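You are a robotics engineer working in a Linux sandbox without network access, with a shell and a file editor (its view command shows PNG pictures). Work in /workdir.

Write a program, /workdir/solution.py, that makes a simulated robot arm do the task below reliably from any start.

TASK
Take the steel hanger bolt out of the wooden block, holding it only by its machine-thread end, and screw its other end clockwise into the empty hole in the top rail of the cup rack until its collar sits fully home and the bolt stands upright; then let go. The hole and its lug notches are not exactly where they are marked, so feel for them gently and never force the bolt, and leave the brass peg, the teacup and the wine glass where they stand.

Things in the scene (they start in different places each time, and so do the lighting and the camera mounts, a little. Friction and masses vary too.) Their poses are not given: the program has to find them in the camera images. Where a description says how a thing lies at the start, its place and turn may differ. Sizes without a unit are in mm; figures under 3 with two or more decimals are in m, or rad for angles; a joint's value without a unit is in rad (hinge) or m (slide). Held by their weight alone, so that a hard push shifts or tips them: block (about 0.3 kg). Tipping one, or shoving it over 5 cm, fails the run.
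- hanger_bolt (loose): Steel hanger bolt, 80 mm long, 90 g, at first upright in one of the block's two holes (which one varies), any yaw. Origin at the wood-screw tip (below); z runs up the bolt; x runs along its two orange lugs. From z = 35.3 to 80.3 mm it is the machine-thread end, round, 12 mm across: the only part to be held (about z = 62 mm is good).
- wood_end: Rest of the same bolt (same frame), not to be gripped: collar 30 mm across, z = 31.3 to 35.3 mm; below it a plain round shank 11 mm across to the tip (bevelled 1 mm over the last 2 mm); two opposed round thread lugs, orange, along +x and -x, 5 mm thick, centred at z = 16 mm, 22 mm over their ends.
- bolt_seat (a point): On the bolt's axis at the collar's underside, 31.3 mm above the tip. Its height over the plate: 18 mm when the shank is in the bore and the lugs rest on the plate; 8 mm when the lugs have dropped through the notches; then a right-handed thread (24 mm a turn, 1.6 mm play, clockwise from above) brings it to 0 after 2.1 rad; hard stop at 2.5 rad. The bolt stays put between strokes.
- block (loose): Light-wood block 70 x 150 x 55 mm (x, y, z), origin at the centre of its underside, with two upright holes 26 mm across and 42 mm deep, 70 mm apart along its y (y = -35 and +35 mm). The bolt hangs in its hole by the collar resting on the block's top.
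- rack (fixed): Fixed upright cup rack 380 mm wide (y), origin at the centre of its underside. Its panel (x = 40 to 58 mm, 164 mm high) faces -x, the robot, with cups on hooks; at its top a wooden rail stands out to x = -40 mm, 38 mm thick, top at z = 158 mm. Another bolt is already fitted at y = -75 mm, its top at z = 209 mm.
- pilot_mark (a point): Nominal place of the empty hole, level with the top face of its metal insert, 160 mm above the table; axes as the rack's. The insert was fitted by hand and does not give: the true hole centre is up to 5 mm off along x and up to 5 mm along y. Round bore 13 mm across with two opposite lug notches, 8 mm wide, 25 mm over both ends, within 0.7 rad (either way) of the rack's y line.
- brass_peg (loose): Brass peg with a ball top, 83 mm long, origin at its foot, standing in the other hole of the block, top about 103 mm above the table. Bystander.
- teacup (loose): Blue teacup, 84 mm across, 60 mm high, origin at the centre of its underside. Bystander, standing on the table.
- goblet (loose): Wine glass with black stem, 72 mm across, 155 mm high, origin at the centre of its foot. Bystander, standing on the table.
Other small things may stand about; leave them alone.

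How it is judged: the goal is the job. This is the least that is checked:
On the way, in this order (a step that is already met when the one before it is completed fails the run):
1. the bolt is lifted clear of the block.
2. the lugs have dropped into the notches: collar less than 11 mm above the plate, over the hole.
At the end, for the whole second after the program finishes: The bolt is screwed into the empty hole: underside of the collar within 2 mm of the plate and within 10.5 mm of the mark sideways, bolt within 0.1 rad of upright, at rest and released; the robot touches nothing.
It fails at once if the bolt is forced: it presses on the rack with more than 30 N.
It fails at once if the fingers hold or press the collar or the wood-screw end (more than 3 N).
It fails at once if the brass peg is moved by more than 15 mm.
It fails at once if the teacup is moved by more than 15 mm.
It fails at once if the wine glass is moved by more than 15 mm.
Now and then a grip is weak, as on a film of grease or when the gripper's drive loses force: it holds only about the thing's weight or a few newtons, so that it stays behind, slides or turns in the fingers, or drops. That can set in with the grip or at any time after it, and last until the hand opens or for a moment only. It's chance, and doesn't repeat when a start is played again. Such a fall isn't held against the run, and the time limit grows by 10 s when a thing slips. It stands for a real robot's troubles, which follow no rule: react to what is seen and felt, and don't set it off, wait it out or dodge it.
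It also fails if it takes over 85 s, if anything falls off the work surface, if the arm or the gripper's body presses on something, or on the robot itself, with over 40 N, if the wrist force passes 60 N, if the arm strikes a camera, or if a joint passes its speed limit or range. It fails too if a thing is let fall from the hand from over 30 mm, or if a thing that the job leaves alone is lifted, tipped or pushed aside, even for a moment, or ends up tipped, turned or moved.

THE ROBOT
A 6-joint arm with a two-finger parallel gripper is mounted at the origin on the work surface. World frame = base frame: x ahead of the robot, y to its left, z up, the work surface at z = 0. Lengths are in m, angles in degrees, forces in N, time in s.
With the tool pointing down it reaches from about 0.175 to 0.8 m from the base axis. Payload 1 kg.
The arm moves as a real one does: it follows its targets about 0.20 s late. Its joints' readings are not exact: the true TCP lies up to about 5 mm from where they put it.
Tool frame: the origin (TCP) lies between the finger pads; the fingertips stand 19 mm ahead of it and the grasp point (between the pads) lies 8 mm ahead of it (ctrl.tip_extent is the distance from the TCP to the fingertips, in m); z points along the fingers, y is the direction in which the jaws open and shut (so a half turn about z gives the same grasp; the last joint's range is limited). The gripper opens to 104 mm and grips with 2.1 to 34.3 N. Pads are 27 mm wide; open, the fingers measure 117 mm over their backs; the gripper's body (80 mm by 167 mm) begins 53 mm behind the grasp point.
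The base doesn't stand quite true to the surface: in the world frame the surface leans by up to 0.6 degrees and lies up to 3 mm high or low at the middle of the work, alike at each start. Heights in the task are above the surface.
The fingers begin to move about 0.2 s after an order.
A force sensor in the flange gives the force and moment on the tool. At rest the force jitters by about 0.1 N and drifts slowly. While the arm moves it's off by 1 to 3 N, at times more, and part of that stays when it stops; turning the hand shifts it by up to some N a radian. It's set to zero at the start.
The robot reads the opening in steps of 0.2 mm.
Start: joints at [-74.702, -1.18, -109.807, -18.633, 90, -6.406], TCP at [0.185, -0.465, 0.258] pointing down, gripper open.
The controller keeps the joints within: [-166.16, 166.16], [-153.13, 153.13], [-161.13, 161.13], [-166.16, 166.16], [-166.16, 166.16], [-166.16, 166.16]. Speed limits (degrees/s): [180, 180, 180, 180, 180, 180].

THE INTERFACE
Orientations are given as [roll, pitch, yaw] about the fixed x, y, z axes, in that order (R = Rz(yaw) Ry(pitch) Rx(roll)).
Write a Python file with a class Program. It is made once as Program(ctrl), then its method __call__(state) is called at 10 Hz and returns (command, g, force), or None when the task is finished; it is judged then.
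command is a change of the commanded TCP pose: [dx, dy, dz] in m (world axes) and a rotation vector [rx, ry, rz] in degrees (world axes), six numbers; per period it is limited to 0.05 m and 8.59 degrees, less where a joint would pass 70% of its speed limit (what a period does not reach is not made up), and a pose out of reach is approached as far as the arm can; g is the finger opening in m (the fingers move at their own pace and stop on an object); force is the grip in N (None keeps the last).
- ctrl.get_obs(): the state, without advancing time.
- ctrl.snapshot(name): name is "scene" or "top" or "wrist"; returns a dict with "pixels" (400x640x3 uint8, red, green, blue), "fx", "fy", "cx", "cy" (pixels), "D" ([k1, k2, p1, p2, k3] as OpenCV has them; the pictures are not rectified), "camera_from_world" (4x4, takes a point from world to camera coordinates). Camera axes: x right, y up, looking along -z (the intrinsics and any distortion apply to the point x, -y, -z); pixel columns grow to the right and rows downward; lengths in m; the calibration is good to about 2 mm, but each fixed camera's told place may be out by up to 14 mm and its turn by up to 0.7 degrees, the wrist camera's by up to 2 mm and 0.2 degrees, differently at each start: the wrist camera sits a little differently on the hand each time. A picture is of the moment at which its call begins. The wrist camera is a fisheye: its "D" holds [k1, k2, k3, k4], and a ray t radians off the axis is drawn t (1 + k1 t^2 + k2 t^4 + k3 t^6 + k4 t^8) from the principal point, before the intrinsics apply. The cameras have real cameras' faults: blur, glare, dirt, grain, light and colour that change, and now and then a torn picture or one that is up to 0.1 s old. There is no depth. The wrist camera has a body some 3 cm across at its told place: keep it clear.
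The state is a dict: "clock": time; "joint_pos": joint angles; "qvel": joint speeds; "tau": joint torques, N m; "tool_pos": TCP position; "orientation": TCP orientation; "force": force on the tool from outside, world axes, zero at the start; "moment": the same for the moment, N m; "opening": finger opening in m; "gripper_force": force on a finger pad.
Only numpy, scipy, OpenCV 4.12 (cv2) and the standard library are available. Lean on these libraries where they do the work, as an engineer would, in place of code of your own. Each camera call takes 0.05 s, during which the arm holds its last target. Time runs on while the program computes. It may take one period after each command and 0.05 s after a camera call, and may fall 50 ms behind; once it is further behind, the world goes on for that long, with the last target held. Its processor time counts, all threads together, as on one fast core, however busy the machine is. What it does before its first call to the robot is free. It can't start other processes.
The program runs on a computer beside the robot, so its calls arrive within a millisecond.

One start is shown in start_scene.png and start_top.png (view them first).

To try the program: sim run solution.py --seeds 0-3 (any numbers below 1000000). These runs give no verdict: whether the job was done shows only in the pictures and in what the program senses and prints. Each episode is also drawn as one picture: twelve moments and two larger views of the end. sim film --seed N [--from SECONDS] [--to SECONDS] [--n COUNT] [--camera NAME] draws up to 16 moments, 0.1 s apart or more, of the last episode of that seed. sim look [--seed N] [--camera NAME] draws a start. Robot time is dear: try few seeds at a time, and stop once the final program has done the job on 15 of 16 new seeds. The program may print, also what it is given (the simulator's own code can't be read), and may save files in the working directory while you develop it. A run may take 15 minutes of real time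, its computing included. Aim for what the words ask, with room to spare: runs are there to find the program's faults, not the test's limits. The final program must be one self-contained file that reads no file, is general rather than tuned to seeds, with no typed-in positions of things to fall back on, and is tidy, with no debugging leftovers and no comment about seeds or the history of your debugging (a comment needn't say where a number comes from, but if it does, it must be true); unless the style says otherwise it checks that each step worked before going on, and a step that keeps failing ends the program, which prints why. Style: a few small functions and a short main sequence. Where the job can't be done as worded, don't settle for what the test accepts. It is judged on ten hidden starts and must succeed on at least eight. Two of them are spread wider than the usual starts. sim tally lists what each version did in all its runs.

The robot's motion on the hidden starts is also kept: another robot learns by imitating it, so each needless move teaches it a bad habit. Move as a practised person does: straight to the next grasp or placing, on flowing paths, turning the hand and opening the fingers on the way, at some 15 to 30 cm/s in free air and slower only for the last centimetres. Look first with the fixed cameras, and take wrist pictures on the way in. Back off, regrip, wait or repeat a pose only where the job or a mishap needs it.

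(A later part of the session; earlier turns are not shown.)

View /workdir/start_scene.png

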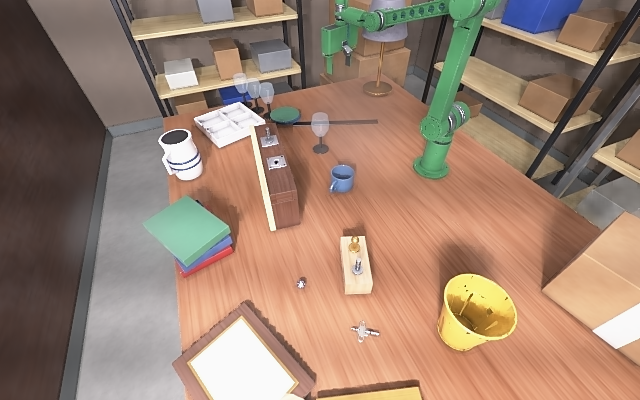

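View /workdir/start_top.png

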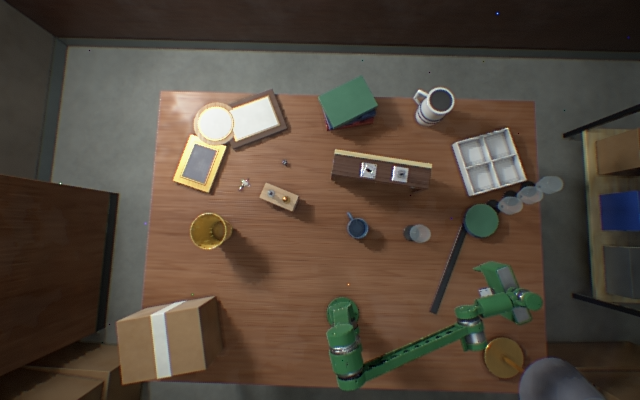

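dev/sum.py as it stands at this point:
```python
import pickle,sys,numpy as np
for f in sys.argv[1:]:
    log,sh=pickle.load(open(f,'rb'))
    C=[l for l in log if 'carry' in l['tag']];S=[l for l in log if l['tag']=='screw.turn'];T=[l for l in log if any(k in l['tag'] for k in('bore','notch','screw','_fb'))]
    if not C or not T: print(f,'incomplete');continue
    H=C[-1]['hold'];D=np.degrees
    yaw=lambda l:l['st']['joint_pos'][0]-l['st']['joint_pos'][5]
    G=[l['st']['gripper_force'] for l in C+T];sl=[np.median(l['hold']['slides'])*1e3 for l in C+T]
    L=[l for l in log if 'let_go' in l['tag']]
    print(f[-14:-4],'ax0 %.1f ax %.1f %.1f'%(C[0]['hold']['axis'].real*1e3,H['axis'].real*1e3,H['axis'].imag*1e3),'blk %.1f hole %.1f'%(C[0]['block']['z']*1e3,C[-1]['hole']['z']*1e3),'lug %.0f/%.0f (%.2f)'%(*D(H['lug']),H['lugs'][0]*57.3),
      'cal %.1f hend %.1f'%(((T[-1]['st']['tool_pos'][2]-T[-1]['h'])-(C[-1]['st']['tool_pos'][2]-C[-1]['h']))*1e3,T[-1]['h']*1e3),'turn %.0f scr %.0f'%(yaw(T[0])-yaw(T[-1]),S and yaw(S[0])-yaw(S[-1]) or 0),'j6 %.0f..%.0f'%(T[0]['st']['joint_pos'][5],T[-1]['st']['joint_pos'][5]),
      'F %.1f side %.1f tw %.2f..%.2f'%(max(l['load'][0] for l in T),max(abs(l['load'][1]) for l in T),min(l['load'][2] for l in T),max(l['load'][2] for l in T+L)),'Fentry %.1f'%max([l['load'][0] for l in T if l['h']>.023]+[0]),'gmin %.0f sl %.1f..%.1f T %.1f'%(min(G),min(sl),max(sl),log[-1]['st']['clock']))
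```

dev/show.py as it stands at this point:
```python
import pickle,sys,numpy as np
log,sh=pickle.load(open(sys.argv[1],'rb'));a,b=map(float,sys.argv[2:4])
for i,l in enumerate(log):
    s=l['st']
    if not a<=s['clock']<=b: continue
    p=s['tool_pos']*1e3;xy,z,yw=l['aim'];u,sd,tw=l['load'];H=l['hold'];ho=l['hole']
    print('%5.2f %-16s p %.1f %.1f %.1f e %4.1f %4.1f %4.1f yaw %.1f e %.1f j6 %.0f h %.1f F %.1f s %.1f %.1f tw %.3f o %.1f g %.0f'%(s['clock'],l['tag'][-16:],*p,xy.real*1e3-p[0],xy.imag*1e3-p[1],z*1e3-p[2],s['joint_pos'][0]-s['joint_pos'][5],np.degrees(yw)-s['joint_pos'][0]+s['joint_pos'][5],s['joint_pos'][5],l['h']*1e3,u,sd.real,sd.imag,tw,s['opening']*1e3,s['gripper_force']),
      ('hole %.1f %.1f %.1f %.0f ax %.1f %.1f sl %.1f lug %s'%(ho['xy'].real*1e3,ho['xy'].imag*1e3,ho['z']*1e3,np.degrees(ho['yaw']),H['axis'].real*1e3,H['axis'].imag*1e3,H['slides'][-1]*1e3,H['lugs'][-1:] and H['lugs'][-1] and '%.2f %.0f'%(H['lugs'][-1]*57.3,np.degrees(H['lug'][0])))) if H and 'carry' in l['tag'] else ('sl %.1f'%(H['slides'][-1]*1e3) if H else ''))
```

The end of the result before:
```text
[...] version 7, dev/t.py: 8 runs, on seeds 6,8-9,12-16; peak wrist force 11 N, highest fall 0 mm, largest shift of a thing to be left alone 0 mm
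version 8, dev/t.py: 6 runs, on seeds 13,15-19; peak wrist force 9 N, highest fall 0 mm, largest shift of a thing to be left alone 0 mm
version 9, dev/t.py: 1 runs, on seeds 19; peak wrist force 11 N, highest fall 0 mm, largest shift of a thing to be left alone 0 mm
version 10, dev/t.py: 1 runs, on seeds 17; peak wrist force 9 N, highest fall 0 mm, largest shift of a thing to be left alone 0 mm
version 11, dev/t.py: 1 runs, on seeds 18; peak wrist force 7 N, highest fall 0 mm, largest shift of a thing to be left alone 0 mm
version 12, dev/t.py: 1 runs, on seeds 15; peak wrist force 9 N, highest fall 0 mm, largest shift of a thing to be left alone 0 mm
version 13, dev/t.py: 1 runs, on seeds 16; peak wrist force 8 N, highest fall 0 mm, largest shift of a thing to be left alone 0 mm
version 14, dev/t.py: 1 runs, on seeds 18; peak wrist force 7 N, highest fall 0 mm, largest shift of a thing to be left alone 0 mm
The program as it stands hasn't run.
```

```bash
cd /workdir && sed -n 299,466p solution.py
```

```bash
cd /workdir && python3 dev/sum.py data/r*; python3 dev/show.py data/r9645700197.pkl 8 40
```

```text
class HoleTracker:
    """The keyhole in the rack, refined picture by picture."""

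    def __init__(self, place, rack_yaw):
        self.place, self.rack_yaw = place, rack_yaw
        self.seen, self.steady = [], 0

    def watch(self, shot):
        hole = see_hole(shot, self.place, self.rack_yaw, 0.009 if self.steady else 0.021)
        if hole:
            self.seen.append(hole)
            self.place = Place(median(self.seen[-3:]).xy, median(self.seen[-5:]).z, median(self.seen).yaw)
            self.steady = self.steady + 1 if abs(hole.xy - self.place.xy) < 0.0015 else 0


VISIBLE_RIM = arc(COLLAR_RADIUS, -28 * DEG, 70 * DEG, 28)
LUG_ANGLES = np.arange(-87, 64, 3) * DEG     # the side of the bolt that faces the wrist camera


@dataclass
class Hold:
    """How the bolt sits in the hand, in hand axes (x towards the camera, z up)."""
    axis: complex
    hang: float                          # its collar's underside below the TCP, when gripped
    slides: deque = field(default_factory=lambda: deque([0.0] * 3, 3))
    rims: list = field(default_factory=list)
    orange: list = field(default_factory=list)

    @property
    def slide(self):
        """How far the bolt has slid out of the fingers."""
        slide = np.median(self.slides)
        return slide if slide > 0.004 else 0.0

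    def lug_angle(self):
        """Direction of the lugs and how far that may be off; the collar hides crosswise lugs."""
        orange = np.mean(self.orange, 0)
        if orange.max() < 0.11:
            return LUG_ANGLES.mean() + np.pi / 2, 35 * DEG
        return LUG_ANGLES[orange > 0.8 * orange.max()].mean(), 12 * DEG

    def watch(self, shot):
        """Follow the collar's rim, and look for an orange lug peeping out from under it."""
        middle = COLLAR_THICK / 2 - self.hang
        edges = Edges(shot, self.axis, middle - self.slide, 0.028)
        towards = flat(edges.eye) - self.axis
        xy, z, _, score = edges.fit(VISIBLE_RIM, 0.006)
        if score < 0.45:
            return
        # A collar that seems to have come towards the camera has slid down.
        self.slides.append(middle - edges.eye[2] + (edges.eye[2] - z) * (towards / (flat(edges.eye) - xy)).real)
        if (xy - self.axis).real < 0.001 and len(self.rims) < 7:
            self.rims.append(Place(xy, z, 0.0))
            self.axis = median(self.rims).xy
        rings = xy + np.outer([0.0105, 0.012, 0.0155], spin(LUG_ANGLES))
        rgb = colours(shot, point(rings, z - LUG_BELOW_COLLAR)) + 10
        *lug, behind = np.log(rgb[..., 0] / rgb[..., 1])
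        self.orange.append(np.max(lug, 0) - np.maximum(behind, np.median(behind)))


# ---------------------------------------------------------------- moving

def approach(gap, speed, most, accel, dt):
    """The next speed on a smooth path that comes to rest after the gap."""
    braking = np.sqrt((accel * dt / 2) ** 2 + 2 * accel * abs(gap)) - accel * dt / 2
    return speed + limit(limit(gap / dt, min(most, braking)) - speed, 1.6 * accel * dt)


class Arm:
    """The readings and the commanded pose of a hand that points straight down."""

    def __init__(self, ctrl):
        self.ctrl = ctrl
        self.heights = deque(maxlen=4)
        self.update(ctrl.get_obs())
        self.aim_xy, self.aim_z, self.aim_yaw = flat(HOME_TARGET), HOME_TARGET[2], self.yaw
        self.speed = [0j, 0.0, 0.0]
        self.jaws = self.opening
        self.tare()

    def update(self, state):
        self.state, self.dt = state, 0.1
        self.xy, self.z = flat(state["tool_pos"]), state["tool_pos"][2]
        self.opening = state["opening"]
        self.base = state["joint_pos"][0] * DEG
        self.yaw = self.base - state["joint_pos"][5] * DEG
        self.heights.append(self.z)

    def tare(self):
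        self.zero = np.r_[self.state["force"], self.state["moment"]]

    @property
    def load(self):
        """Upward force, sideways force and twist on the bolt since the last tare."""
        _, _, up, mx, my, twist = np.r_[self.state["force"], self.state["moment"]] - self.zero
        return up, complex(-my, mx) / SENSOR_TO_BOLT, twist

    def wrist_at(self, xy, yaw):
        """The last joint's angle in that pose; the arm's plane runs beside the base axis."""
        beside = (self.xy / spin(self.base)).imag
        return np.angle(xy) - np.arcsin(beside / abs(xy)) - yaw

    def look(self):
        """A wrist picture, in world axes and in hand axes."""
        self.dt += 0.05
        shot = self.ctrl.snapshot("wrist")
        hand = np.eye(4)
        hand[:3, :3] = Rotation.from_euler("xyz", self.state["orientation"], True).as_matrix() * [1, -1, -1]
        hand[:3, 3] = self.state["tool_pos"]
        return shot, dict(shot, camera_from_world=shot["camera_from_world"] @ hand)

    def step(self, xy=0j, z=0.0, yaw=0.0):
        self.aim_xy, self.aim_z, self.aim_yaw = self.aim_xy + xy, self.aim_z + z, self.aim_yaw + yaw
        self.speed = [xy / self.dt, z / self.dt, yaw / self.dt]
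        return [xy.real, xy.imag, z, 0, 0, yaw / DEG], self.jaws, GRIP

    def steer(self, xy, z, yaw, climb=0.22):
        """One period of a smooth move towards a pose."""
        gaps = xy - self.aim_xy, z - self.aim_z, yaw - self.aim_yaw
        # The last joint must undo the base's swing too, and may not outrun its limit.
        most = 0.27, climb, min(8.3 * DEG / self.dt, 11.5 * DEG / self.dt - abs(self.speed[0] / self.xy))
        return self.step(*(approach(*each, self.dt) * self.dt
                           for each in zip(gaps, self.speed, most, (0.45, 0.45, 3.5))))

    def move(self, xy, z, yaw, climb=0.22):
        for _ in range(80):
            if abs(self.xy - xy) < 0.002 and abs(self.z - z) < 0.002 and abs(self.yaw - yaw) < 2 * DEG:
                return
            yield self.steer(xy, z, yaw, climb)
        raise Failed("the arm does not reach its goal")

    def set_jaws(self, opening):
        """Open or shut the fingers and wait for them."""
        self.jaws = opening
        for tick in range(12):
            before = self.opening
            yield self.steer(self.aim_xy, self.aim_z, self.aim_yaw)
            if tick >= 3 and abs(self.opening - before) < 0.0003:
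                return

    def release(self):
        """Take the load off the bolt and open the fingers."""
        self.jaws = OPEN
        yield self.step(self.xy - self.aim_xy, self.z + 0.002 - self.aim_z, self.yaw - self.aim_yaw)
        self.speed = [0j, 0.0, 0.0]
        yield from self.set_jaws(OPEN)
        if self.opening < OPEN - 0.005:
            raise Failed("the fingers do not open")

    @property
    def holding(self):
        return abs(self.opening - 2 * STUD_RADIUS) < 0.003

    @property
    def firm(self):
        return self.holding and self.state["gripper_force"] > GRIP / 4


# ---------------------------------------------------------------- the job

class Program:
    def __init__(self, ctrl):
        self.ctrl, self.arm = ctrl, Arm(ctrl)
        self.script = self.main()

    def __call__(self, state):
        self.arm.update(state)
        try:
```

```text
r100309085 ax0 -0.7 ax -0.7 2.6 blk 56.0 hole 157.1 lug -2/12 (0.28) cal -0.8 hend 0.5 turn 256 scr 256 j6 -120..136 F 9.1 side 5.4 tw -0.12..0.06 Fentry 0.0 gmin 30 sl -0.4..0.1 T 19.2
r285601786 ax0 -1.2 ax -1.3 1.3 blk 55.5 hole 156.0 lug -63/12 (0.14) cal -1.2 hend 0.5 turn 128 scr 128 j6 -31..97 F 9.1 side 3.9 tw -0.05..0.05 Fentry 1.2 gmin 30 sl -0.8..-0.2 T 21.1
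r452536767 ax0 -1.2 ax -1.2 1.0 blk 54.9 hole 157.6 lug -7/12 (0.26) cal -8.3 hend 10.4 turn 138 scr 138 j6 -113..25 F 8.0 side 2.4 tw -0.17..0.05 Fentry 0.5 gmin 2 sl -0.1..0.4 T 20.1
9645700197 ax0 -1.9 ax -1.8 1.7 blk 56.2 hole 158.0 lug 78/35 (0.04) cal -5.0 hend -1.5 turn 174 scr 174 j6 -52..122 F 11.0 side 2.7 tw -0.12..0.26 Fentry 0.5 gmin 2 sl -0.1..0.3 T 26.1
9806698457 ax0 -1.9 ax -2.0 1.6 blk 55.2 hole 157.2 lug 22/12 (0.29) cal -8.5 hend 17.7 turn 180 scr 180 j6 -81..98 F 8.2 side 5.3 tw -0.08..0.20 Fentry 0.0 gmin 2 sl -0.2..0.0 T 22.4
9947270744 ax0 -1.1 ax -1.1 1.0 blk 54.9 hole 157.8 lug -7/12 (0.26) cal -1.3 hend 0.3 turn 143 scr 140 j6 -113..29 F 8.9 side 3.0 tw -0.18..0.02 Fentry 8.0 gmin 30 sl -0.2..0.2 T 21.1
 8.13 find_bore.sink   p 550.1 101.5 236.7 e  0.2 -1.1 -2.8 yaw 57.0 e -0.0 j6 -52 h 37.0 F 0.0 s 0.0 0.0 tw 0.000 o 11.2 g 30 sl 0.5
 8.28 find_bore.sink   p 550.2 101.1 236.5 e  0.1 -0.7 -3.3 yaw 57.0 e -0.0 j6 -52 h 36.8 F -0.0 s -0.0 0.0 tw 0.001 o 11.8 g 2 sl 0.5
 8.38 find_bore.sink   p 550.2 100.9 235.3 e  0.1 -0.5 -3.3 yaw 57.0 e -0.0 j6 -52 h 35.5 F -0.4 s -0.0 0.1 tw -0.003 o 11.8 g 2 sl 0.5
 8.48 find_bore.sink   p 550.1 100.9 233.8 e  0.1 -0.5 -3.3 yaw 57.0 e -0.0 j6 -52 h 34.1 F -0.2 s 0.0 0.1 tw 0.006 o 11.8 g 2 sl 0.5
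 8.58 find_bore.sink   p 550.2 100.8 232.6 e  0.1 -0.4 -3.3 yaw 57.0 e -0.0 j6 -52 h 32.9 F 0.3 s -0.1 -0.0 tw -0.005 o 11.8 g 2 sl 0.5
 8.68 find_bore.sink   p 550.2 100.8 231.3 e  0.1 -0.4 -3.3 yaw 57.0 e -0.0 j6 -52 h 31.6 F 0.5 s -0.1 -0.0 tw -0.002 o 11.8 g 2 sl 0.5
 8.78 find_bore.sink   p 550.2 100.8 230.0 e  0.1 -0.4 -3.3 yaw 57.0 e -0.0 j6 -52 h 30.3 F -0.3 s -0.0 0.0 tw -0.018 o 11.8 g 2 sl 0.5
 8.88 find_bore.sink   p 550.2 100.8 228.7 e  0.1 -0.4 -3.3 yaw 57.0 e -0.0 j6 -52 h 29.0 F 0.2 s -0.1 -0.0 tw 0.004 o 11.8 g 2 sl 0.5
 8.98 find_bore.sink   p 550.2 100.8 227.4 e  0.1 -0.4 -3.3 yaw 57.0 e -0.0 j6 -52 h 27.7 F 0.1 s -0.0 -0.0 tw -0.003 o 11.8 g 2 sl 0.5
 9.08 find_bore.sink   p 550.2 100.8 226.1 e  0.1 -0.4 -3.3 yaw 57.0 e -0.0 j6 -52 h 26.4 F 0.0 s -0.0 0.0 tw -0.007 o 11.8 g 2 sl 0.5
 9.18 find_bore.sink   p 550.2 100.8 224.9 e  0.1 -0.4 -3.3 yaw 57.0 e -0.0 j6 -52 h 25.1 F 0.1 s -0.0 -0.0 tw 0.003 o 11.8 g 2 sl 0.5
 9.28 find_bore.sink   p 550.2 100.8 223.6 e  0.1 -0.4 -3.3 yaw 57.0 e -0.0 j6 -52 h 23.8 F 0.1 s 0.0 -0.0 tw 0.000 o 11.8 g 2 sl 0.5
 9.38 find_bore.sink   p 550.2 100.8 222.3 e  0.1 -0.4 -3.3 yaw 57.0 e -0.0 j6 -52 h 22.5 F -0.3 s -0.0 0.1 tw -0.006 o 11.8 g 2 sl 0.5
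 9.48 find_bore.sink   p 550.2 100.8 221.0 e  0.1 -0.4 -3.3 yaw 57.0 e -0.0 j6 -52 h 21.2 F 0.0 s -0.0 -0.0 tw 0.002 o 11.8 g 2 sl 0.5
 9.58 find_bore.sink   p 550.2 100.8 219.7 e  0.1 -0.4 -3.3 yaw 57.0 e -0.0 j6 -52 h 19.9 F 0.4 s -0.1 -0.0 tw -0.026 o 11.8 g 2 sl 0.5
 9.68 find_bore.sink   p 550.5 100.9 219.0 e -0.2 -0.5 -3.3 yaw 57.0 e -0.0 j6 -52 h 19.3 F 2.5 s -0.4 0.1 tw -0.000 o 11.8 g 2 sl 0.5
 9.78 find_bore.sink   p 551.0 101.0 218.8 e -0.7 -0.6 -3.3 yaw 57.0 e -0.0 j6 -52 h 19.0 F 4.0 s -0.7 0.3 tw -0.011 o 11.8 g 2 sl 0.5
 9.88 screw.turn       p 551.4 101.1 218.5 e -1.1 -0.8 -3.0 yaw 57.0 e -3.0 j6 -52 h 18.8 F 5.9 s -0.6 0.4 tw 0.000 o 12.0 g 2 sl 0.5
 9.98 screw.turn       p 551.2 101.0 217.6 e -0.9 -0.9 -3.0 yaw 56.8 e -5.8 j6 -52 h 17.9 F 5.2 s -0.5 0.3 tw 0.018 o 12.0 g 2 sl 0.5
10.08 screw.sink       p 550.9 100.9 216.6 e -0.6 -0.8 -3.3 yaw 55.5 e -4.6 j6 -51 h 16.8 F 4.7 s -0.2 0.3 tw -0.007 o 11.8 g 2 sl 0.5
10.18 screw.sink       p 550.8 100.8 215.9 e -0.5 -0.7 -3.3 yaw 53.5 e -2.5 j6 -49 h 16.1 F 5.4 s -0.1 0.2 tw 0.010 o 11.8 g 2 sl 0.5
10.28 screw.sink       p 550.8 100.7 214.9 e -0.5 -0.6 -3.3 yaw 52.1 e -1.1 j6 -47 h 15.1 F 4.5 s -0.1 0.2 tw 0.000 o 11.8 g 2 sl 0.5
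10.38 screw.sink       p 550.6 100.6 213.6 e -0.3 -0.4 -3.3 yaw 51.4 e -0.4 j6 -47 h 13.9 F 5.1 s 0.1 0.1 tw 0.009 o 11.8 g 2 sl 0.5
10.48 screw.sink       p 550.5 100.5 212.5 e -0.2 -0.3 -3.3 yaw 51.1 e -0.1 j6 -46 h 12.7 F 5.4 s 0.2 0.0 tw 0.002 o 11.8 g 2 sl 0.5
10.58 screw.sink       p 550.5 100.4 211.2 e -0.1 -0.3 -3.3 yaw 51.0 e -0.0 j6 -46 h 11.5 F 5.1 s 0.2 0.0 tw 0.009 o 11.8 g 2 sl 0.5
10.68 screw.sink       p 550.4 100.4 210.0 e -0.1 -0.2 -3.3 yaw 51.0 e -0.0 j6 -46 h 10.2 F 5.2 s 0.3 -0.1 tw 0.003 o 11.8 g 2 sl 0.5
10.78 screw.sink       p 550.4 100.3 208.7 e -0.0 -0.2 -3.3 yaw 51.0 e 0.0 j6 -46 h 8.9 F 4.8 s 0.3 -0.0 tw -0.006 o 11.8 g 2 sl 0.5
10.88 screw.sink       p 550.3 100.3 207.4 e  0.0 -0.1 -3.3 yaw 51.0 e 0.0 j6 -46 h 7.7 F 4.7 s 0.4 -0.0 tw -0.011 o 11.8 g 2 sl 0.5
10.98 screw.sink       p 550.3 100.2 206.1 e  0.0 -0.1 -3.3 yaw 51.0 e 0.0 j6 -46 h 6.4 F 5.2 s 0.3 -0.1 tw -0.003 o 11.8 g 2 sl 0.5
11.08 screw.sink       p 550.3 100.2 204.8 e  0.0 -0.1 -3.3 yaw 51.0 e 0.0 j6 -46 h 5.1 F 5.4 s 0.3 -0.1 tw 0.009 o 11.8 g 2 sl 0.5
11.18 regrip.release   p 550.3 100.2 203.6 e  0.0  0.0  2.0 yaw 51.0 e 0.0 j6 -46 h 3.8 F 5.5 s 0.3 -0.1 tw 0.003 o 11.8 g 2 sl 0.5
11.28 release.set_jaws p 550.6 100.3 203.4 e -0.3 -0.1  2.1 yaw 51.0 e 0.0 j6 -46 h 3.7 F 8.4 s -1.5 -0.2 tw 0.012 o 11.2 g 30 sl 0.5
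11.38 release.set_jaws p 550.5 100.3 203.4 e -0.2 -0.1  2.1 yaw 50.9 e 0.0 j6 -46 h 3.7 F 8.5 s -0.9 -0.1 tw -0.004 o 11.2 g 30 sl 0.5
11.48 release.set_jaws p 548.4 100.7 200.9 e  1.8 -0.5  4.6 yaw 50.9 e 0.0 j6 -46 h 1.2 F 0.9 s -0.1 0.1 tw 0.003 o 29.0 g 0 sl 0.5
11.58 release.set_jaws p 548.4 100.7 200.9 e  1.9 -0.5  4.6 yaw 50.9 e 0.0 j6 -46 h 1.2 F 1.4 s -0.0 0.0 tw 0.001 o 40.4 g 0 sl 0.5
11.68 release.set_jaws p 548.5 100.6 201.1 e  1.7 -0.4  4.4 yaw 50.9 e 0.0 j6 -46 h 1.4 F 0.8 s -0.0 0.1 tw 0.004 o 41.8 g 0 sl 0.5
11.78 regrip.move      p 549.1 100.5 202.3 e  1.1 -0.3  7.8 yaw 50.9 e 0.0 j6 -46 h 2.5 F 0.8 s -0.0 -0.1 tw 0.006 o 42.0 g 0 sl 0.5
11.88 regrip.move      p 549.5 100.5 203.6 e  0.8 -0.3  6.6 yaw 50.9 e 0.0 j6 -46 h 3.8 F 1.0 s -0.1 -0.1 tw 0.017 o 42.0 g 0 sl 0.5
11.98 regrip.move      p 549.8 100.5 206.0 e  0.5 -0.3  4.1 yaw 50.9 e 0.0 j6 -46 h 6.3 F 0.9 s 0.0 0.0 tw -0.012 o 42.0 g 0 sl 0.5
12.08 regrip.set_jaws  p 550.1 100.5 208.2 e  0.2 -0.3  1.9 yaw 50.9 e 0.0 j6 -46 h 8.5 F 0.0 s 0.0 0.0 tw 0.000 o 42.0 g 0 sl 0.5
12.18 regrip.set_jaws  p 550.1 100.5 209.0 e  0.1 -0.3  1.1 yaw 50.9 e 0.0 j6 -46 h 9.3 F -0.2 s -0.0 0.1 tw -0.013 o 42.0 g 0 sl 0.5
12.28 regrip.set_jaws  p 550.1 100.5 209.3 e  0.1 -0.3  0.8 yaw 51.0 e 0.0 j6 -46 h 9.6 F 0.0 s -0.1 0.0 tw 0.008 o 42.0 g 0 sl 0.5
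12.38 regrip.set_jaws  p 550.1 100.5 209.5 e  0.1 -0.3  0.6 yaw 50.9 e 0.0 j6 -46 h 9.7 F -0.1 s 0.0 -0.0 tw 0.000 o 24.2 g 0 sl 0.5
12.48 regrip.set_jaws  p 550.2 100.3 209.6 e  0.1 -0.1  0.5 yaw 50.9 e 0.1 j6 -46 h 9.8 F -0.8 s 0.2 -0.1 tw -0.000 o 11.2 g 30 sl 0.5
12.58 regrip.sink      p 550.2 100.3 209.6 e  0.1 -0.1 -2.5 yaw 50.9 e 0.1 j6 -46 h 18.0 F -0.9 s 0.2 -0.0 tw 0.012 o 11.2 g 30 sl 0.5
12.68 regrip.sink      p 550.2 100.3 209.6 e  0.1 -0.1 -3.3 yaw 50.9 e 0.1 j6 -46 h 18.0 F -1.0 s 0.2 -0.0 tw 0.006 o 11.2 g 30 sl 0.5
12.78 regrip.sink      p 550.5 100.4 209.8 e -0.2 -0.2 -3.3 yaw 50.9 e 0.1 j6 -46 h 18.2 F -1.1 s -0.2 -0.1 tw -0.011 o 11.2 g 30 sl 0.5
12.88 regrip.sink      p 550.9 100.4 209.4 e -0.6 -0.2 -3.3 yaw 50.9 e 0.1 j6 -46 h 17.8 F 1.1 s -1.0 -0.2 tw -0.020 o 11.2 g 30 sl 0.5
12.98 regrip.sink      p 551.1 100.6 209.2 e -1.0 -0.4 -3.3 yaw 50.9 e 0.1 j6 -46 h 17.7 F 3.2 s -1.9 -0.1 tw -0.017 o 11.2 g 30 sl 0.5
13.08 screw.turn       p 551.3 100.8 209.1 e -1.4 -0.8 -3.0 yaw 50.9 e -2.9 j6 -46 h 17.5 F 5.6 s -2.4 -0.2 tw -0.018 o 11.2 g 30 sl 0.5
13.18 screw.turn       p 551.4 100.9 209.0 e -1.7 -1.0 -2.7 yaw 50.8 e -5.8 j6 -46 h 17.4 F 6.8 s -2.7 -0.2 tw -0.002 o 11.2 g 30 sl 0.5
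13.28 screw.turn       p 551.4 100.9 209.0 e -1.9 -1.2 -2.7 yaw 49.8 e -7.8 j6 -45 h 17.4 F 7.0 s -2.6 -0.1 tw 0.039 o 11.2 g 30 sl 0.5
13.38 screw.turn       p 551.4 101.0 209.0 e -2.1 -1.4 -2.5 yaw 47.6 e -8.6 j6 -43 h 17.4 F 7.7 s -2.4 0.0 tw 0.002 o 11.2 g 30 sl 0.5
13.48 screw.turn       p 551.4 101.0 208.9 e -2.3 -1.5 -2.8 yaw 44.9 e -8.9 j6 -40 h 17.3 F 6.6 s -2.1 0.0 tw -0.002 o 11.2 g 30 sl 0.5
13.58 screw.turn       p 551.4 100.9 208.9 e -2.4 -1.6 -2.9 yaw 42.0 e -9.1 j6 -37 h 17.3 F 6.4 s -1.8 -0.0 tw 0.022 o 11.2 g 30 sl 0.5
13.68 screw.turn       p 551.3 100.9 208.9 e -2.4 -1.7 -2.5 yaw 39.1 e -9.1 j6 -34 h 17.3 F 7.8 s -1.4 -0.2 tw 0.007 o 11.2 g 30 sl 0.5
13.78 screw.turn       p 551.3 100.8 208.9 e -2.4 -1.7 -2.8 yaw 36.1 e -9.2 j6 -31 h 17.3 F 6.8 s -1.1 -0.2 tw 0.007 o 11.2 g 30 sl 0.5
13.88 screw.turn       p 551.1 100.6 208.9 e -2.4 -1.7 -2.9 yaw 33.1 e -9.2 j6 -28 h 17.3 F 6.5 s -0.8 -0.2 tw 0.010 o 11.2 g 30 sl 0.5
13.98 screw.turn       p 551.1 100.5 208.8 e -2.3 -1.7 -2.9 yaw 30.2 e -9.2 j6 -26 h 17.3 F 6.5 s -0.5 -0.2 tw 0.007 o 11.2 g 30 sl 0.5
14.08 screw.turn       p 551.0 100.4 208.8 e -2.4 -1.7 -3.0 yaw 27.2 e -9.2 j6 -23 h 17.2 F 6.0 s -0.3 -0.1 tw 0.022 o 11.2 g 30 sl 0.5
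14.18 screw.turn       p 551.1 100.3 208.8 e -2.5 -1.7 -2.9 yaw 24.2 e -9.2 j6 -20 h 17.2 F 6.4 s -0.1 -0.1 tw 0.013 o 11.2 g 30 sl 0.5
14.28 screw.turn       p 551.1 100.2 208.9 e -2.6 -1.8 -2.8 yaw 21.2 e -9.2 j6 -17 h 17.3 F 6.6 s -0.0 -0.1 tw 0.028 o 11.2 g 30 sl 0.5
14.38 screw.turn       p 551.1 100.1 208.9 e -2.6 -1.7 -2.6 yaw 18.2 e -9.2 j6 -14 h 17.3 F 7.2 s 0.1 -0.1 tw 0.024 o 11.2 g 30 sl 0.5
14.48 screw.turn       p 551.1 99.9 209.0 e -2.7 -1.7 -3.0 yaw 15.2 e -9.2 j6 -11 h 17.4 F 6.1 s 0.3 -0.1 tw 0.022 o 11.2 g 30 sl 0.5
14.58 screw.turn       p 551.0 99.7 209.0 e -2.7 -1.6 -3.0 yaw 12.2 e -9.2 j6 -8 h 17.4 F 5.6 s 0.4 -0.1 tw 0.018 o 11.2 g 30 sl 0.5
14.68 screw.turn       p 551.0 99.5 209.0 e -2.7 -1.5 -2.9 yaw 9.2 e -9.2 j6 -5 h 17.4 F 6.3 s 0.5 -0.2 tw 0.013 o 11.2 g 30 sl 0.5
14.78 screw.turn       p 550.8 99.2 208.8 e -2.7 -1.3 -2.8 yaw 6.1 e -9.2 j6 -2 h 17.2 F 6.6 s 0.7 -0.4 tw -0.004 o 11.2 g 30 sl 0.5
14.88 screw.sink       p 549.9 98.2 207.3 e -1.8 -0.3 -3.3 yaw 2.8 e -6.3 j6 2 h 15.7 F 3.1 s 0.8 -0.3 tw -0.062 o 11.2 g 30 sl 0.5
14.98 screw.sink       p 549.9 97.4 207.0 e -1.8  0.5 -3.3 yaw -0.3 e -4.0 j6 5 h 15.4 F 3.4 s 0.5 0.3 tw -0.082 o 11.2 g 30 sl 0.5
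15.08 screw.sink       p 549.7 97.6 206.6 e -1.6  0.3 -3.3 yaw -2.1 e -2.9 j6 6 h 15.0 F 3.1 s 1.0 -0.1 tw -0.080 o 11.2 g 30 sl 0.5
15.18 screw.sink       p 549.6 97.8 206.2 e -1.4  0.0 -3.3 yaw -3.3 e -1.8 j6 8 h 14.6 F 2.6 s 1.7 0.0 tw -0.038 o 11.2 g 30 sl 0.5
15.28 screw.sink       p 549.1 98.1 204.9 e -0.7 -0.2 -3.3 yaw -4.2 e -1.1 j6 9 h 13.3 F 3.4 s 2.7 0.5 tw -0.038 o 11.2 g 30 sl 0.5
15.38 screw.sink       p 549.0 98.3 204.3 e -0.4 -0.4 -3.3 yaw -4.8 e -0.8 j6 9 h 12.8 F 4.4 s 2.5 0.2 tw -0.044 o 11.2 g 30 sl 0.5
15.48 screw.sink       p 549.3 98.3 204.0 e -0.6 -0.3 -3.3 yaw -5.1 e -0.5 j6 9 h 12.4 F 6.0 s 1.8 0.1 tw -0.036 o 11.2 g 30 sl 0.5
15.58 screw.sink       p 549.6 98.3 203.8 e -0.9 -0.3 -2.8 yaw -5.3 e -0.3 j6 10 h 12.2 F 7.7 s 0.7 -0.0 tw -0.019 o 11.2 g 30 sl 0.5
15.68 screw.turn       p 549.8 98.4 203.7 e -1.3 -0.6 -2.1 yaw -5.4 e -7.2 j6 10 h 8.0 F 9.0 s 0.2 -0.1 tw -0.041 o 11.2 g 30 sl 0.5
15.78 screw.turn       p 549.8 98.5 203.7 e -1.6 -0.9 -2.4 yaw -5.9 e -13.7 j6 10 h 8.0 F 8.1 s 0.2 -0.3 tw -0.006 o 11.2 g 30 sl 0.5
15.88 screw.turn       p 549.7 98.5 203.6 e -1.8 -1.1 -2.5 yaw -8.6 e -18.0 j6 13 h 7.9 F 7.6 s 0.4 -0.5 tw 0.039 o 11.2 g 30 sl 0.5
15.98 screw.turn       p 549.5 98.4 203.3 e -1.9 -1.0 -2.2 yaw -13.8 e -19.8 j6 18 h 7.6 F 8.6 s -0.2 -0.8 tw 0.118 o 11.2 g 30 sl 0.5
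16.08 screw            p 549.3 98.4 203.1 e -1.4 -1.0 -1.8 yaw -19.9 e -5.7 j6 24 h 7.4 F 9.9 s -1.0 -0.9 tw 0.261 o 11.2 g 30 sl 0.5
16.18 screw            p 549.3 98.3 203.1 e -1.0 -0.7 -2.0 yaw -25.8 e 8.2 j6 30 h 7.4 F 9.4 s 0.8 -1.0 tw 0.253 o 11.2 g 30 sl 0.5
16.28 screw.sink       p 549.3 98.1 203.0 e -0.9 -0.5 -2.4 yaw -26.3 e 11.3 j6 31 h 7.3 F 8.9 s 0.4 -0.9 tw 0.232 o 11.2 g 30 sl 0.5
16.38 screw.sink       p 549.4 97.7 203.0 e -1.0 -0.1 -2.8 yaw -22.6 e 7.6 j6 27 h 7.3 F 7.6 s 1.3 -0.0 tw 0.049 o 11.2 g 30 sl 0.5
16.48 screw.sink       p 549.6 97.5 203.0 e -1.0  0.1 -3.1 yaw -18.7 e 3.8 j6 23 h 7.3 F 6.7 s 1.4 0.3 tw 0.017 o 11.2 g 30 sl 0.5
16.58 screw.sink       p 549.7 97.5 202.8 e -1.2  0.1 -2.7 yaw -16.4 e 1.5 j6 21 h 7.1 F 8.0 s 0.8 -0.0 tw 0.015 o 11.2 g 30 sl 0.5
16.68 screw.turn       p 549.8 97.5 202.7 e -1.4 -0.0 -2.4 yaw -15.4 e -2.5 j6 20 h 7.0 F 8.1 s 0.4 -0.1 tw 0.010 o 11.2 g 30 sl 0.5
16.78 screw.turn       p 549.8 97.6 202.7 e -1.5 -0.1 -2.3 yaw -15.1 e -5.9 j6 19 h 7.0 F 8.5 s 0.3 -0.0 tw 0.015 o 11.2 g 30 sl 0.5
16.88 screw.turn       p 549.7 97.9 202.7 e -1.5 -0.5 -2.4 yaw -16.1 e -7.8 j6 21 h 7.0 F 7.9 s 0.3 -0.5 tw 0.062 o 11.2 g 30 sl 0.5
16.98 screw.turn       p 549.6 98.1 202.7 e -1.6 -0.7 -2.4 yaw -18.2 e -8.7 j6 23 h 7.0 F 8.1 s 0.1 -0.8 tw 0.148 o 11.2 g 30 sl 0.5
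17.08 screw            p 549.5 98.1 202.6 e -1.2 -0.6 -2.0 yaw -20.8 e 1.9 j6 25 h 6.9 F 9.3 s -0.3 -0.9 tw 0.186 o 11.2 g 30 sl 0.5
17.18 screw            p 549.5 98.2 202.5 e -0.8 -0.5 -2.0 yaw -23.0 e 12.1 j6 28 h 6.9 F 9.4 s -0.5 -1.2 tw 0.192 o 11.2 g 30 sl 0.5
17.28 screw.sink       p 549.5 97.9 202.5 e -0.9 -0.3 -2.6 yaw -21.4 e 10.4 j6 26 h 6.8 F 8.5 s 0.1 -0.7 tw 0.074 o 11.2 g 30 sl 0.5
17.38 screw.sink       p 549.6 97.6 202.4 e -0.9 -0.0 -3.1 yaw -17.0 e 6.1 j6 21 h 6.7 F 6.8 s 0.8 -0.1 tw -0.006 o 11.2 g 30 sl 0.5
17.48 screw.sink       p 549.6 97.7 202.2 e -0.9 -0.1 -3.0 yaw -13.7 e 2.4 j6 18 h 6.5 F 7.1 s 0.4 -0.1 tw -0.048 o 11.2 g 30 sl 0.5
17.58 screw.sink       p 549.6 97.8 202.0 e -1.0 -0.2 -2.9 yaw -12.1 e 0.5 j6 16 h 6.3 F 7.2 s 0.0 -0.1 tw -0.038 o 11.2 g 30 sl 0.5
17.68 screw.turn       p 549.7 97.9 201.9 e -1.1 -0.4 -2.3 yaw -11.5 e -3.0 j6 16 h 6.2 F 8.5 s -0.5 -0.3 tw -0.025 o 11.2 g 30 sl 0.5
17.78 screw.turn       p 549.7 97.9 201.9 e -1.3 -0.5 -2.2 yaw -11.6 e -6.0 j6 16 h 6.2 F 8.7 s -0.6 -0.4 tw -0.001 o 11.2 g 30 sl 0.5
17.88 screw.turn       p 549.7 98.1 201.9 e -1.4 -0.7 -2.2 yaw -12.6 e -8.0 j6 17 h 6.2 F 8.5 s -0.4 -0.6 tw 0.033 o 11.2 g 30 sl 0.5
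17.98 screw            p 549.5 98.3 201.8 e -1.0 -0.8 -2.2 yaw -14.8 e 2.2 j6 19 h 6.1 F 8.8 s -0.5 -1.1 tw 0.081 o 11.2 g 30 sl 0.5
18.08 screw            p 549.4 98.3 201.7 e -0.6 -0.6 -2.3 yaw -16.8 e 12.2 j6 21 h 6.0 F 8.4 s -0.4 -1.0 tw 0.078 o 11.2 g 30 sl 0.5
18.18 screw.sink       p 549.5 98.0 201.6 e -0.6 -0.2 -2.7 yaw -15.3 e 10.8 j6 20 h 5.9 F 8.1 s -0.4 -0.4 tw -0.013 o 11.2 g 30 sl 0.5
18.28 screw.sink       p 549.5 97.7 201.5 e -0.7 -0.0 -2.7 yaw -10.7 e 5.6 j6 15 h 5.8 F 8.1 s -0.6 -0.1 tw -0.086 o 11.2 g 30 sl 0.5
18.38 screw.sink       p 549.5 97.8 201.3 e -0.7 -0.1 -2.6 yaw -7.3 e 1.9 j6 12 h 5.6 F 8.5 s -0.9 -0.2 tw -0.070 o 11.2 g 30 sl 0.5
18.48 screw.sink       p 549.5 97.8 201.2 e -0.8 -0.1 -2.4 yaw -6.0 e -0.2 j6 10 h 5.6 F 8.9 s -1.4 -0.3 tw -0.095 o 11.2 g 30 sl 0.5
18.58 screw.turn       p 549.5 97.9 201.2 e -1.0 -0.4 -2.1 yaw -5.6 e -3.5 j6 10 h 5.5 F 9.0 s -1.5 -0.4 tw -0.060 o 11.2 g 30 sl 0.5
18.68 screw.turn       p 549.5 98.0 201.2 e -1.2 -0.5 -2.1 yaw -5.9 e -6.2 j6 10 h 5.5 F 9.1 s -1.5 -0.4 tw -0.059 o 11.2 g 30 sl 0.5
18.78 screw            p 549.5 98.3 201.2 e -1.0 -0.7 -2.1 yaw -7.0 e 2.9 j6 11 h 5.5 F 9.0 s -1.2 -0.9 tw 0.073 o 11.2 g 30 sl 0.5
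18.88 screw            p 549.4 98.4 201.2 e -0.7 -0.6 -1.9 yaw -8.7 e 12.5 j6 13 h 5.5 F 9.7 s -1.0 -1.0 tw 0.001 o 11.2 g 30 sl 0.5
18.98 screw.sink       p 549.5 98.1 201.1 e -0.8 -0.3 -2.1 yaw -7.1 e 10.5 j6 12 h 5.4 F 10.1 s -1.4 -0.6 tw -0.094 o 11.2 g 30 sl 0.5
19.08 screw.sink       p 549.5 97.7 201.0 e -1.0  0.1 -2.5 yaw -2.4 e 5.5 j6 7 h 5.3 F 8.7 s -1.8 -0.2 tw -0.094 o 11.2 g 30 sl 0.5
19.18 screw.sink       p 549.4 97.7 200.9 e -1.1  0.1 -2.4 yaw 0.8 e 2.0 j6 4 h 5.2 F 9.0 s -1.8 -0.1 tw -0.084 o 11.2 g 30 sl 0.5
19.28 screw.sink       p 549.4 97.8 200.8 e -1.1 -0.1 -2.2 yaw 2.2 e 0.4 j6 2 h 5.2 F 9.7 s -1.7 -0.2 tw -0.082 o 11.2 g 30 sl 0.5
19.38 screw.turn       p 549.4 97.8 200.8 e -1.3 -0.3 -1.7 yaw 2.6 e -3.0 j6 2 h 5.1 F 10.5 s -1.7 -0.2 tw -0.082 o 11.2 g 30 sl 0.5
19.48 screw.turn       p 549.4 97.9 200.8 e -1.5 -0.4 -1.6 yaw 2.5 e -5.9 j6 2 h 5.1 F 10.7 s -1.7 -0.2 tw -0.060 o 11.2 g 30 sl 0.5
19.58 screw.turn       p 549.3 98.2 200.8 e -1.6 -0.8 -1.8 yaw 1.3 e -7.7 j6 3 h 5.1 F 10.1 s -1.3 -0.4 tw -0.009 o 11.2 g 30 sl 0.5
19.68 screw.turn       p 549.1 98.5 200.8 e -1.6 -1.2 -2.0 yaw -0.7 e -8.8 j6 5 h 5.1 F 9.4 s -0.9 -0.5 tw 0.017 o 11.2 g 30 sl 0.5
19.78 screw.turn       p 549.0 98.5 200.7 e -1.5 -1.3 -2.1 yaw -3.3 e -9.1 j6 8 h 5.0 F 8.9 s -0.1 -0.4 tw 0.034 o 11.2 g 30 sl 0.5
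19.88 screw.turn       p 548.9 98.5 200.6 e -1.6 -1.3 -1.8 yaw -6.2 e -9.2 j6 11 h 4.9 F 10.2 s 0.2 -0.6 tw 0.016 o 11.2 g 30 sl 0.5
19.98 screw.turn       p 548.8 98.4 200.4 e -1.6 -1.4 -2.3 yaw -9.2 e -9.3 j6 14 h 4.7 F 8.4 s 0.6 -0.7 tw 0.031 o 11.2 g 30 sl 0.5
20.08 screw.turn       p 548.7 98.4 200.3 e -1.6 -1.4 -2.8 yaw -12.2 e -9.3 j6 17 h 4.6 F 6.6 s 1.1 -0.8 tw 0.013 o 11.2 g 30 sl 0.5
20.18 screw.turn       p 548.6 98.3 200.1 e -1.5 -1.5 -2.5 yaw -15.1 e -9.3 j6 20 h 4.4 F 7.8 s 1.2 -0.8 tw 0.034 o 11.2 g 30 sl 0.5
20.28 screw.turn       p 548.6 98.3 199.8 e -1.5 -1.5 -2.3 yaw -18.1 e -9.3 j6 23 h 4.2 F 8.3 s 1.4 -0.8 tw 0.039 o 11.2 g 30 sl 0.5
20.38 screw.turn       p 548.5 98.3 199.7 e -1.5 -1.7 -2.2 yaw -21.1 e -9.3 j6 26 h 4.0 F 8.8 s 1.6 -0.7 tw 0.024 o 11.2 g 30 sl 0.5
20.48 screw.turn       p 548.5 98.3 199.6 e -1.4 -1.7 -2.6 yaw -24.1 e -9.3 j6 29 h 3.9 F 7.3 s 1.9 -0.7 tw 0.052 o 11.2 g 30 sl 0.5
20.58 screw.turn       p 548.4 98.3 199.5 e -1.3 -1.8 -2.8 yaw -27.1 e -9.3 j6 32 h 3.8 F 6.6 s 2.2 -0.6 tw 0.059 o 11.2 g 30 sl 0.5
20.68 screw.turn       p 548.4 98.3 199.3 e -1.2 -1.8 -2.9 yaw -30.1 e -9.3 j6 35 h 3.7 F 6.4 s 2.3 -0.6 tw 0.035 o 11.2 g 30 sl 0.5
20.78 screw.turn       p 548.3 98.2 199.2 e -1.1 -1.8 -2.8 yaw -33.1 e -9.3 j6 38 h 3.5 F 6.7 s 2.5 -0.6 tw 0.047 o 11.2 g 30 sl 0.5
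20.88 screw.turn       p 548.3 98.2 199.0 e -1.0 -1.8 -2.7 yaw -36.1 e -9.4 j6 41 h 3.3 F 7.1 s 2.6 -0.6 tw 0.065 o 11.2 g 30 sl 0.5
20.98 screw.turn       p 548.4 98.1 198.8 e -0.9 -1.9 -2.9 yaw -39.1 e -9.4 j6 44 h 3.1 F 6.4 s 2.5 -0.7 tw 0.052 o 11.2 g 30 sl 0.5
21.08 screw.turn       p 548.4 98.1 198.6 e -0.9 -1.9 -2.8 yaw -42.1 e -9.4 j6 47 h 2.9 F 6.6 s 2.4 -0.5 tw 0.055 o 11.2 g 30 sl 0.5
21.18 screw.turn       p 548.4 98.2 198.4 e -0.9 -2.0 -2.7 yaw -45.1 e -9.4 j6 50 h 2.7 F 7.0 s 2.1 -0.5 tw 0.059 o 11.2 g 30 sl 0.5
21.28 screw.turn       p 548.5 98.2 198.2 e -0.9 -2.0 -3.0 yaw -48.0 e -9.4 j6 53 h 2.5 F 5.8 s 2.0 -0.4 tw 0.066 o 11.2 g 30 sl 0.5
21.38 screw.turn       p 548.5 98.3 198.0 e -1.0 -2.0 -2.7 yaw -51.0 e -9.4 j6 56 h 2.3 F 6.9 s 1.9 -0.3 tw 0.093 o 11.2 g 30 sl 0.5
21.48 screw.turn       p 548.5 98.3 197.8 e -1.0 -2.1 -2.9 yaw -54.0 e -9.4 j6 59 h 2.1 F 6.4 s 1.7 -0.4 tw 0.080 o 11.2 g 30 sl 0.5
21.58 screw.turn       p 548.5 98.3 197.6 e -1.0 -2.1 -2.8 yaw -57.0 e -9.4 j6 62 h 1.9 F 6.8 s 1.9 -0.2 tw 0.083 o 11.2 g 30 sl 0.5
21.68 screw.turn       p 548.6 98.4 197.4 e -1.0 -2.1 -2.9 yaw -60.0 e -9.4 j6 65 h 1.7 F 6.3 s 2.0 -0.1 tw 0.105 o 11.2 g 30 sl 0.5
21.78 screw.turn       p 548.6 98.5 197.2 e -1.0 -2.1 -3.0 yaw -63.0 e -9.4 j6 68 h 1.6 F 5.6 s 2.1 -0.1 tw 0.097 o 11.2 g 30 sl 0.5
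21.88 screw.turn       p 548.7 98.5 197.0 e -1.0 -2.1 -2.9 yaw -66.0 e -9.4 j6 71 h 1.3 F 6.5 s 2.2 -0.1 tw 0.070 o 11.2 g 30 sl 0.5
21.98 screw.turn       p 548.7 98.6 196.8 e -1.0 -2.1 -2.9 yaw -69.0 e -9.4 j6 74 h 1.1 F 6.4 s 2.3 -0.1 tw 0.069 o 11.2 g 30 sl 0.5
22.08 screw.turn       p 548.8 98.6 196.6 e -1.0 -2.1 -3.0 yaw -72.0 e -9.4 j6 77 h 0.9 F 6.0 s 2.5 -0.1 tw 0.096 o 11.2 g 30 sl 0.5
22.18 screw.turn       p 548.8 98.7 196.4 e -1.0 -2.1 -3.0 yaw -75.1 e -9.4 j6 80 h 0.7 F 5.6 s 2.3 -0.1 tw 0.076 o 11.2 g 30 sl 0.5
22.28 screw.turn       p 548.9 98.6 196.2 e -1.0 -2.0 -2.9 yaw -78.1 e -9.4 j6 83 h 0.5 F 6.4 s 2.3 -0.0 tw 0.069 o 11.2 g 30 sl 0.5
22.38 screw.turn       p 549.0 98.6 195.9 e -1.0 -1.9 -2.8 yaw -81.1 e -9.4 j6 86 h 0.2 F 6.6 s 2.4 -0.1 tw 0.053 o 11.2 g 30 sl 0.5
22.48 screw.turn       p 549.1 98.7 195.7 e -1.0 -1.8 -3.0 yaw -84.1 e -9.3 j6 89 h 0.0 F 5.4 s 2.4 -0.1 tw 0.058 o 11.2 g 30 sl 0.5
22.58 screw.turn       p 549.2 98.6 195.5 e -1.0 -1.7 -2.8 yaw -87.1 e -9.3 j6 92 h -0.2 F 6.6 s 2.5 -0.0 tw 0.036 o 11.2 g 30 sl 0.5
22.68 screw.turn       p 549.3 98.6 195.2 e -1.0 -1.5 -2.7 yaw -90.1 e -9.3 j6 95 h -0.5 F 7.1 s 2.2 -0.1 tw 0.060 o 11.2 g 30 sl 0.5
22.78 screw.turn       p 549.4 98.6 195.0 e -1.0 -1.4 -2.8 yaw -93.1 e -9.3 j6 98 h -0.7 F 6.8 s 1.9 -0.1 tw 0.052 o 11.2 g 30 sl 0.5
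22.88 screw.turn       p 549.4 98.6 194.9 e -1.0 -1.4 -2.6 yaw -96.1 e -9.3 j6 101 h -0.8 F 7.3 s 1.6 -0.1 tw 0.066 o 11.2 g 30 sl 0.5
22.98 screw.turn       p 549.4 98.7 194.7 e -1.0 -1.3 -2.5 yaw -99.1 e -9.3 j6 104 h -1.0 F 7.7 s 1.3 -0.0 tw 0.067 o 11.2 g 30 sl 0.5
23.08 screw.turn       p 549.5 98.8 194.5 e -1.1 -1.4 -2.5 yaw -102.1 e -9.3 j6 107 h -1.2 F 7.8 s 1.2 -0.0 tw 0.077 o 11.2 g 30 sl 0.5
23.18 screw.turn       p 549.5 99.0 194.4 e -1.1 -1.4 -2.5 yaw -105.1 e -9.3 j6 110 h -1.3 F 7.6 s 1.0 -0.2 tw 0.102 o 11.2 g 30 sl 0.5
23.28 screw.turn       p 549.5 99.2 194.4 e -1.1 -1.5 -2.8 yaw -108.1 e -9.3 j6 113 h -1.3 F 6.6 s 1.1 -0.2 tw 0.110 o 11.2 g 30 sl 0.5
23.38 screw.turn       p 549.5 99.3 194.3 e -1.2 -1.5 -2.4 yaw -111.1 e -9.3 j6 116 h -1.4 F 8.0 s 1.0 -0.1 tw 0.126 o 11.2 g 30 sl 0.5
23.48 screw.turn       p 549.6 99.5 194.2 e -1.3 -1.5 -2.6 yaw -114.1 e -9.4 j6 119 h -1.4 F 7.4 s 1.1 -0.1 tw 0.153 o 11.2 g 30 sl 0.5
23.58 screw            p 549.7 99.7 194.2 e -1.1 -2.1 -3.0 yaw -117.1 e 1.6 j6 122 h -1.5 F 5.7 s 2.1 -0.1 tw 0.183 o 11.2 g 30 sl 0.5
23.68 screw            p 549.8 99.8 194.2 e -0.9 -2.5 -2.7 yaw -119.4 e 12.0 j6 124 h -1.5 F 7.0 s 2.1 -0.1 tw 0.184 o 11.2 g 30 sl 0.5
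23.78 screw.sink       p 549.8 100.0 194.1 e -0.9 -2.6 -2.2 yaw -118.1 e 8.3 j6 123 h -1.6 F 9.7 s 0.2 0.2 tw -0.120 o 11.2 g 30 sl 0.5
23.88 screw.sink       p 549.7 100.0 194.1 e -1.0 -2.5 -1.9 yaw -113.5 e 2.2 j6 118 h -1.6 F 10.7 s -1.4 -0.1 tw -0.061 o 11.2 g 30 sl 0.5
23.98 screw.sink       p 549.7 99.9 194.1 e -1.1 -2.4 -1.8 yaw -111.1 e -1.7 j6 116 h -1.6 F 11.0 s -1.6 -0.2 tw -0.058 o 11.2 g 30 sl 0.5
24.08 screw.sink       p 549.7 99.9 194.1 e -1.1 -2.4 -1.9 yaw -110.9 e -3.5 j6 115 h -1.6 F 10.7 s -1.3 -0.2 tw -0.063 o 11.2 g 30 sl 0.5
24.18 screw.turn       p 549.7 99.9 194.1 e -1.2 -2.2 -1.7 yaw -111.4 e -6.0 j6 116 h -1.6 F 10.5 s -0.5 -0.3 tw -0.000 o 11.2 g 30 sl 0.5
24.28 screw.turn       p 549.8 99.8 194.2 e -1.3 -2.0 -2.0 yaw -112.7 e -7.7 j6 117 h -1.5 F 9.2 s 0.7 -0.2 tw 0.104 o 11.2 g 30 sl 0.5
24.38 screw.turn       p 549.8 99.8 194.2 e -1.3 -1.9 -2.3 yaw -114.7 e -8.7 j6 119 h -1.5 F 8.3 s 1.1 -0.2 tw 0.133 o 11.2 g 30 sl 0.5
24.48 screw.turn       p 549.8 99.8 194.2 e -1.2 -1.8 -2.4 yaw -117.3 e -9.1 j6 122 h -1.5 F 7.9 s 1.9 -0.1 tw 0.154 o 11.2 g 30 sl 0.5
24.58 let_go.release   p 549.9 99.9 194.2 e  0.0  0.0  2.0 yaw -120.1 e 0.0 j6 125 h -1.5 F 5.9 s 2.9 0.0 tw 0.181 o 11.2 g 30 sl 0.5
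24.68 release.set_jaws p 550.0 100.0 194.2 e -0.1 -0.1  2.0 yaw -122.5 e 2.4 j6 127 h -1.5 F 5.1 s 3.0 -0.0 tw 0.166 o 11.2 g 30 sl 0.5
24.78 release.set_jaws p 549.8 100.1 194.2 e  0.1 -0.2  2.0 yaw -122.0 e 1.9 j6 127 h -1.5 F 1.5 s 5.7 0.2 tw 0.099 o 11.2 g 30 sl 0.5
24.88 release.set_jaws p 547.4 100.0 191.5 e  2.5 -0.1  4.6 yaw -120.9 e 0.8 j6 126 h -4.1 F 0.4 s -0.1 -0.1 tw -0.020 o 29.0 g 0 sl 0.5
24.98 release.set_jaws p 547.3 100.1 191.5 e  2.6 -0.2  4.6 yaw -120.4 e 0.3 j6 125 h -4.1 F 1.3 s -0.2 -0.1 tw 0.009 o 40.4 g 0 sl 0.5
25.08 release.set_jaws p 548.0 100.3 192.6 e  1.8 -0.4  3.6 yaw -120.2 e 0.0 j6 125 h -3.1 F 0.7 s -0.2 -0.1 tw -0.002 o 41.8 g 0 sl 0.5
25.18 let_go.move      p 548.7 100.5 193.4 e  1.2 -0.6  9.9 yaw -120.1 e -0.0 j6 125 h -2.2 F 0.4 s -0.1 -0.2 tw 0.001 o 42.0 g 0 sl 0.5
25.28 let_go.move      p 549.0 100.6 194.1 e  0.9 -0.7 23.7 yaw -120.1 e -0.1 j6 125 h -1.6 F -0.4 s -0.2 -0.2 tw 0.000 o 42.0 g 0 sl 0.5
25.38 let_go.move      p 549.0 100.6 197.6 e  0.8 -0.7 35.4 yaw -120.0 e -0.1 j6 125 h 1.9 F -1.4 s -0.1 -0.1 tw -0.007 o 42.0 g 0 sl 0.5
25.48 let_go.move      p 549.4 100.7 206.8 e  0.4 -0.8 36.9 yaw -120.1 e -0.1 j6 125 h 11.1 F -0.4 s -0.1 -0.1 tw -0.014 o 42.0 g 0 sl 0.5
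25.58 let_go.move      p 549.9 100.6 219.7 e -0.1 -0.7 30.3 yaw -120.1 e -0.1 j6 125 h 24.0 F -0.1 s -0.2 -0.2 tw -0.016 o 42.0 g 0 sl 0.5
25.68 let_go.move      p 550.2 100.6 232.1 e -0.3 -0.7 19.0 yaw -120.1 e -0.1 j6 125 h 36.4 F -0.3 s -0.2 -0.2 tw -0.016 o 42.0 g 0 sl 0.5
25.78 let_go.move      p 550.2 100.6 241.6 e -0.3 -0.7  9.6 yaw -120.1 e -0.1 j6 125 h 45.9 F 0.8 s -0.2 -0.2 tw -0.012 o 42.0 g 0 sl 0.5
25.88 let_go.move      p 550.0 100.5 246.9 e -0.1 -0.6  4.2 yaw -120.1 e -0.0 j6 125 h 51.2 F 0.1 s -0.2 -0.2 tw -0.006 o 42.0 g 0 sl 0.5
25.98 let_go.move      p 549.8 100.4 249.1 e  0.1 -0.5  2.1 yaw -120.1 e -0.0 j6 125 h 53.4 F 0.3 s -0.2 -0.1 tw 0.000 o 42.0 g 0 sl 0.5
26.08                  p 549.7 100.4 249.9 e  0.2 -0.5  1.3 yaw -120.1 e -0.0 j6 125 h 54.2 F 0.2 s -0.2 -0.2 tw -0.004 o 42.0 g 0 sl 0.5
```

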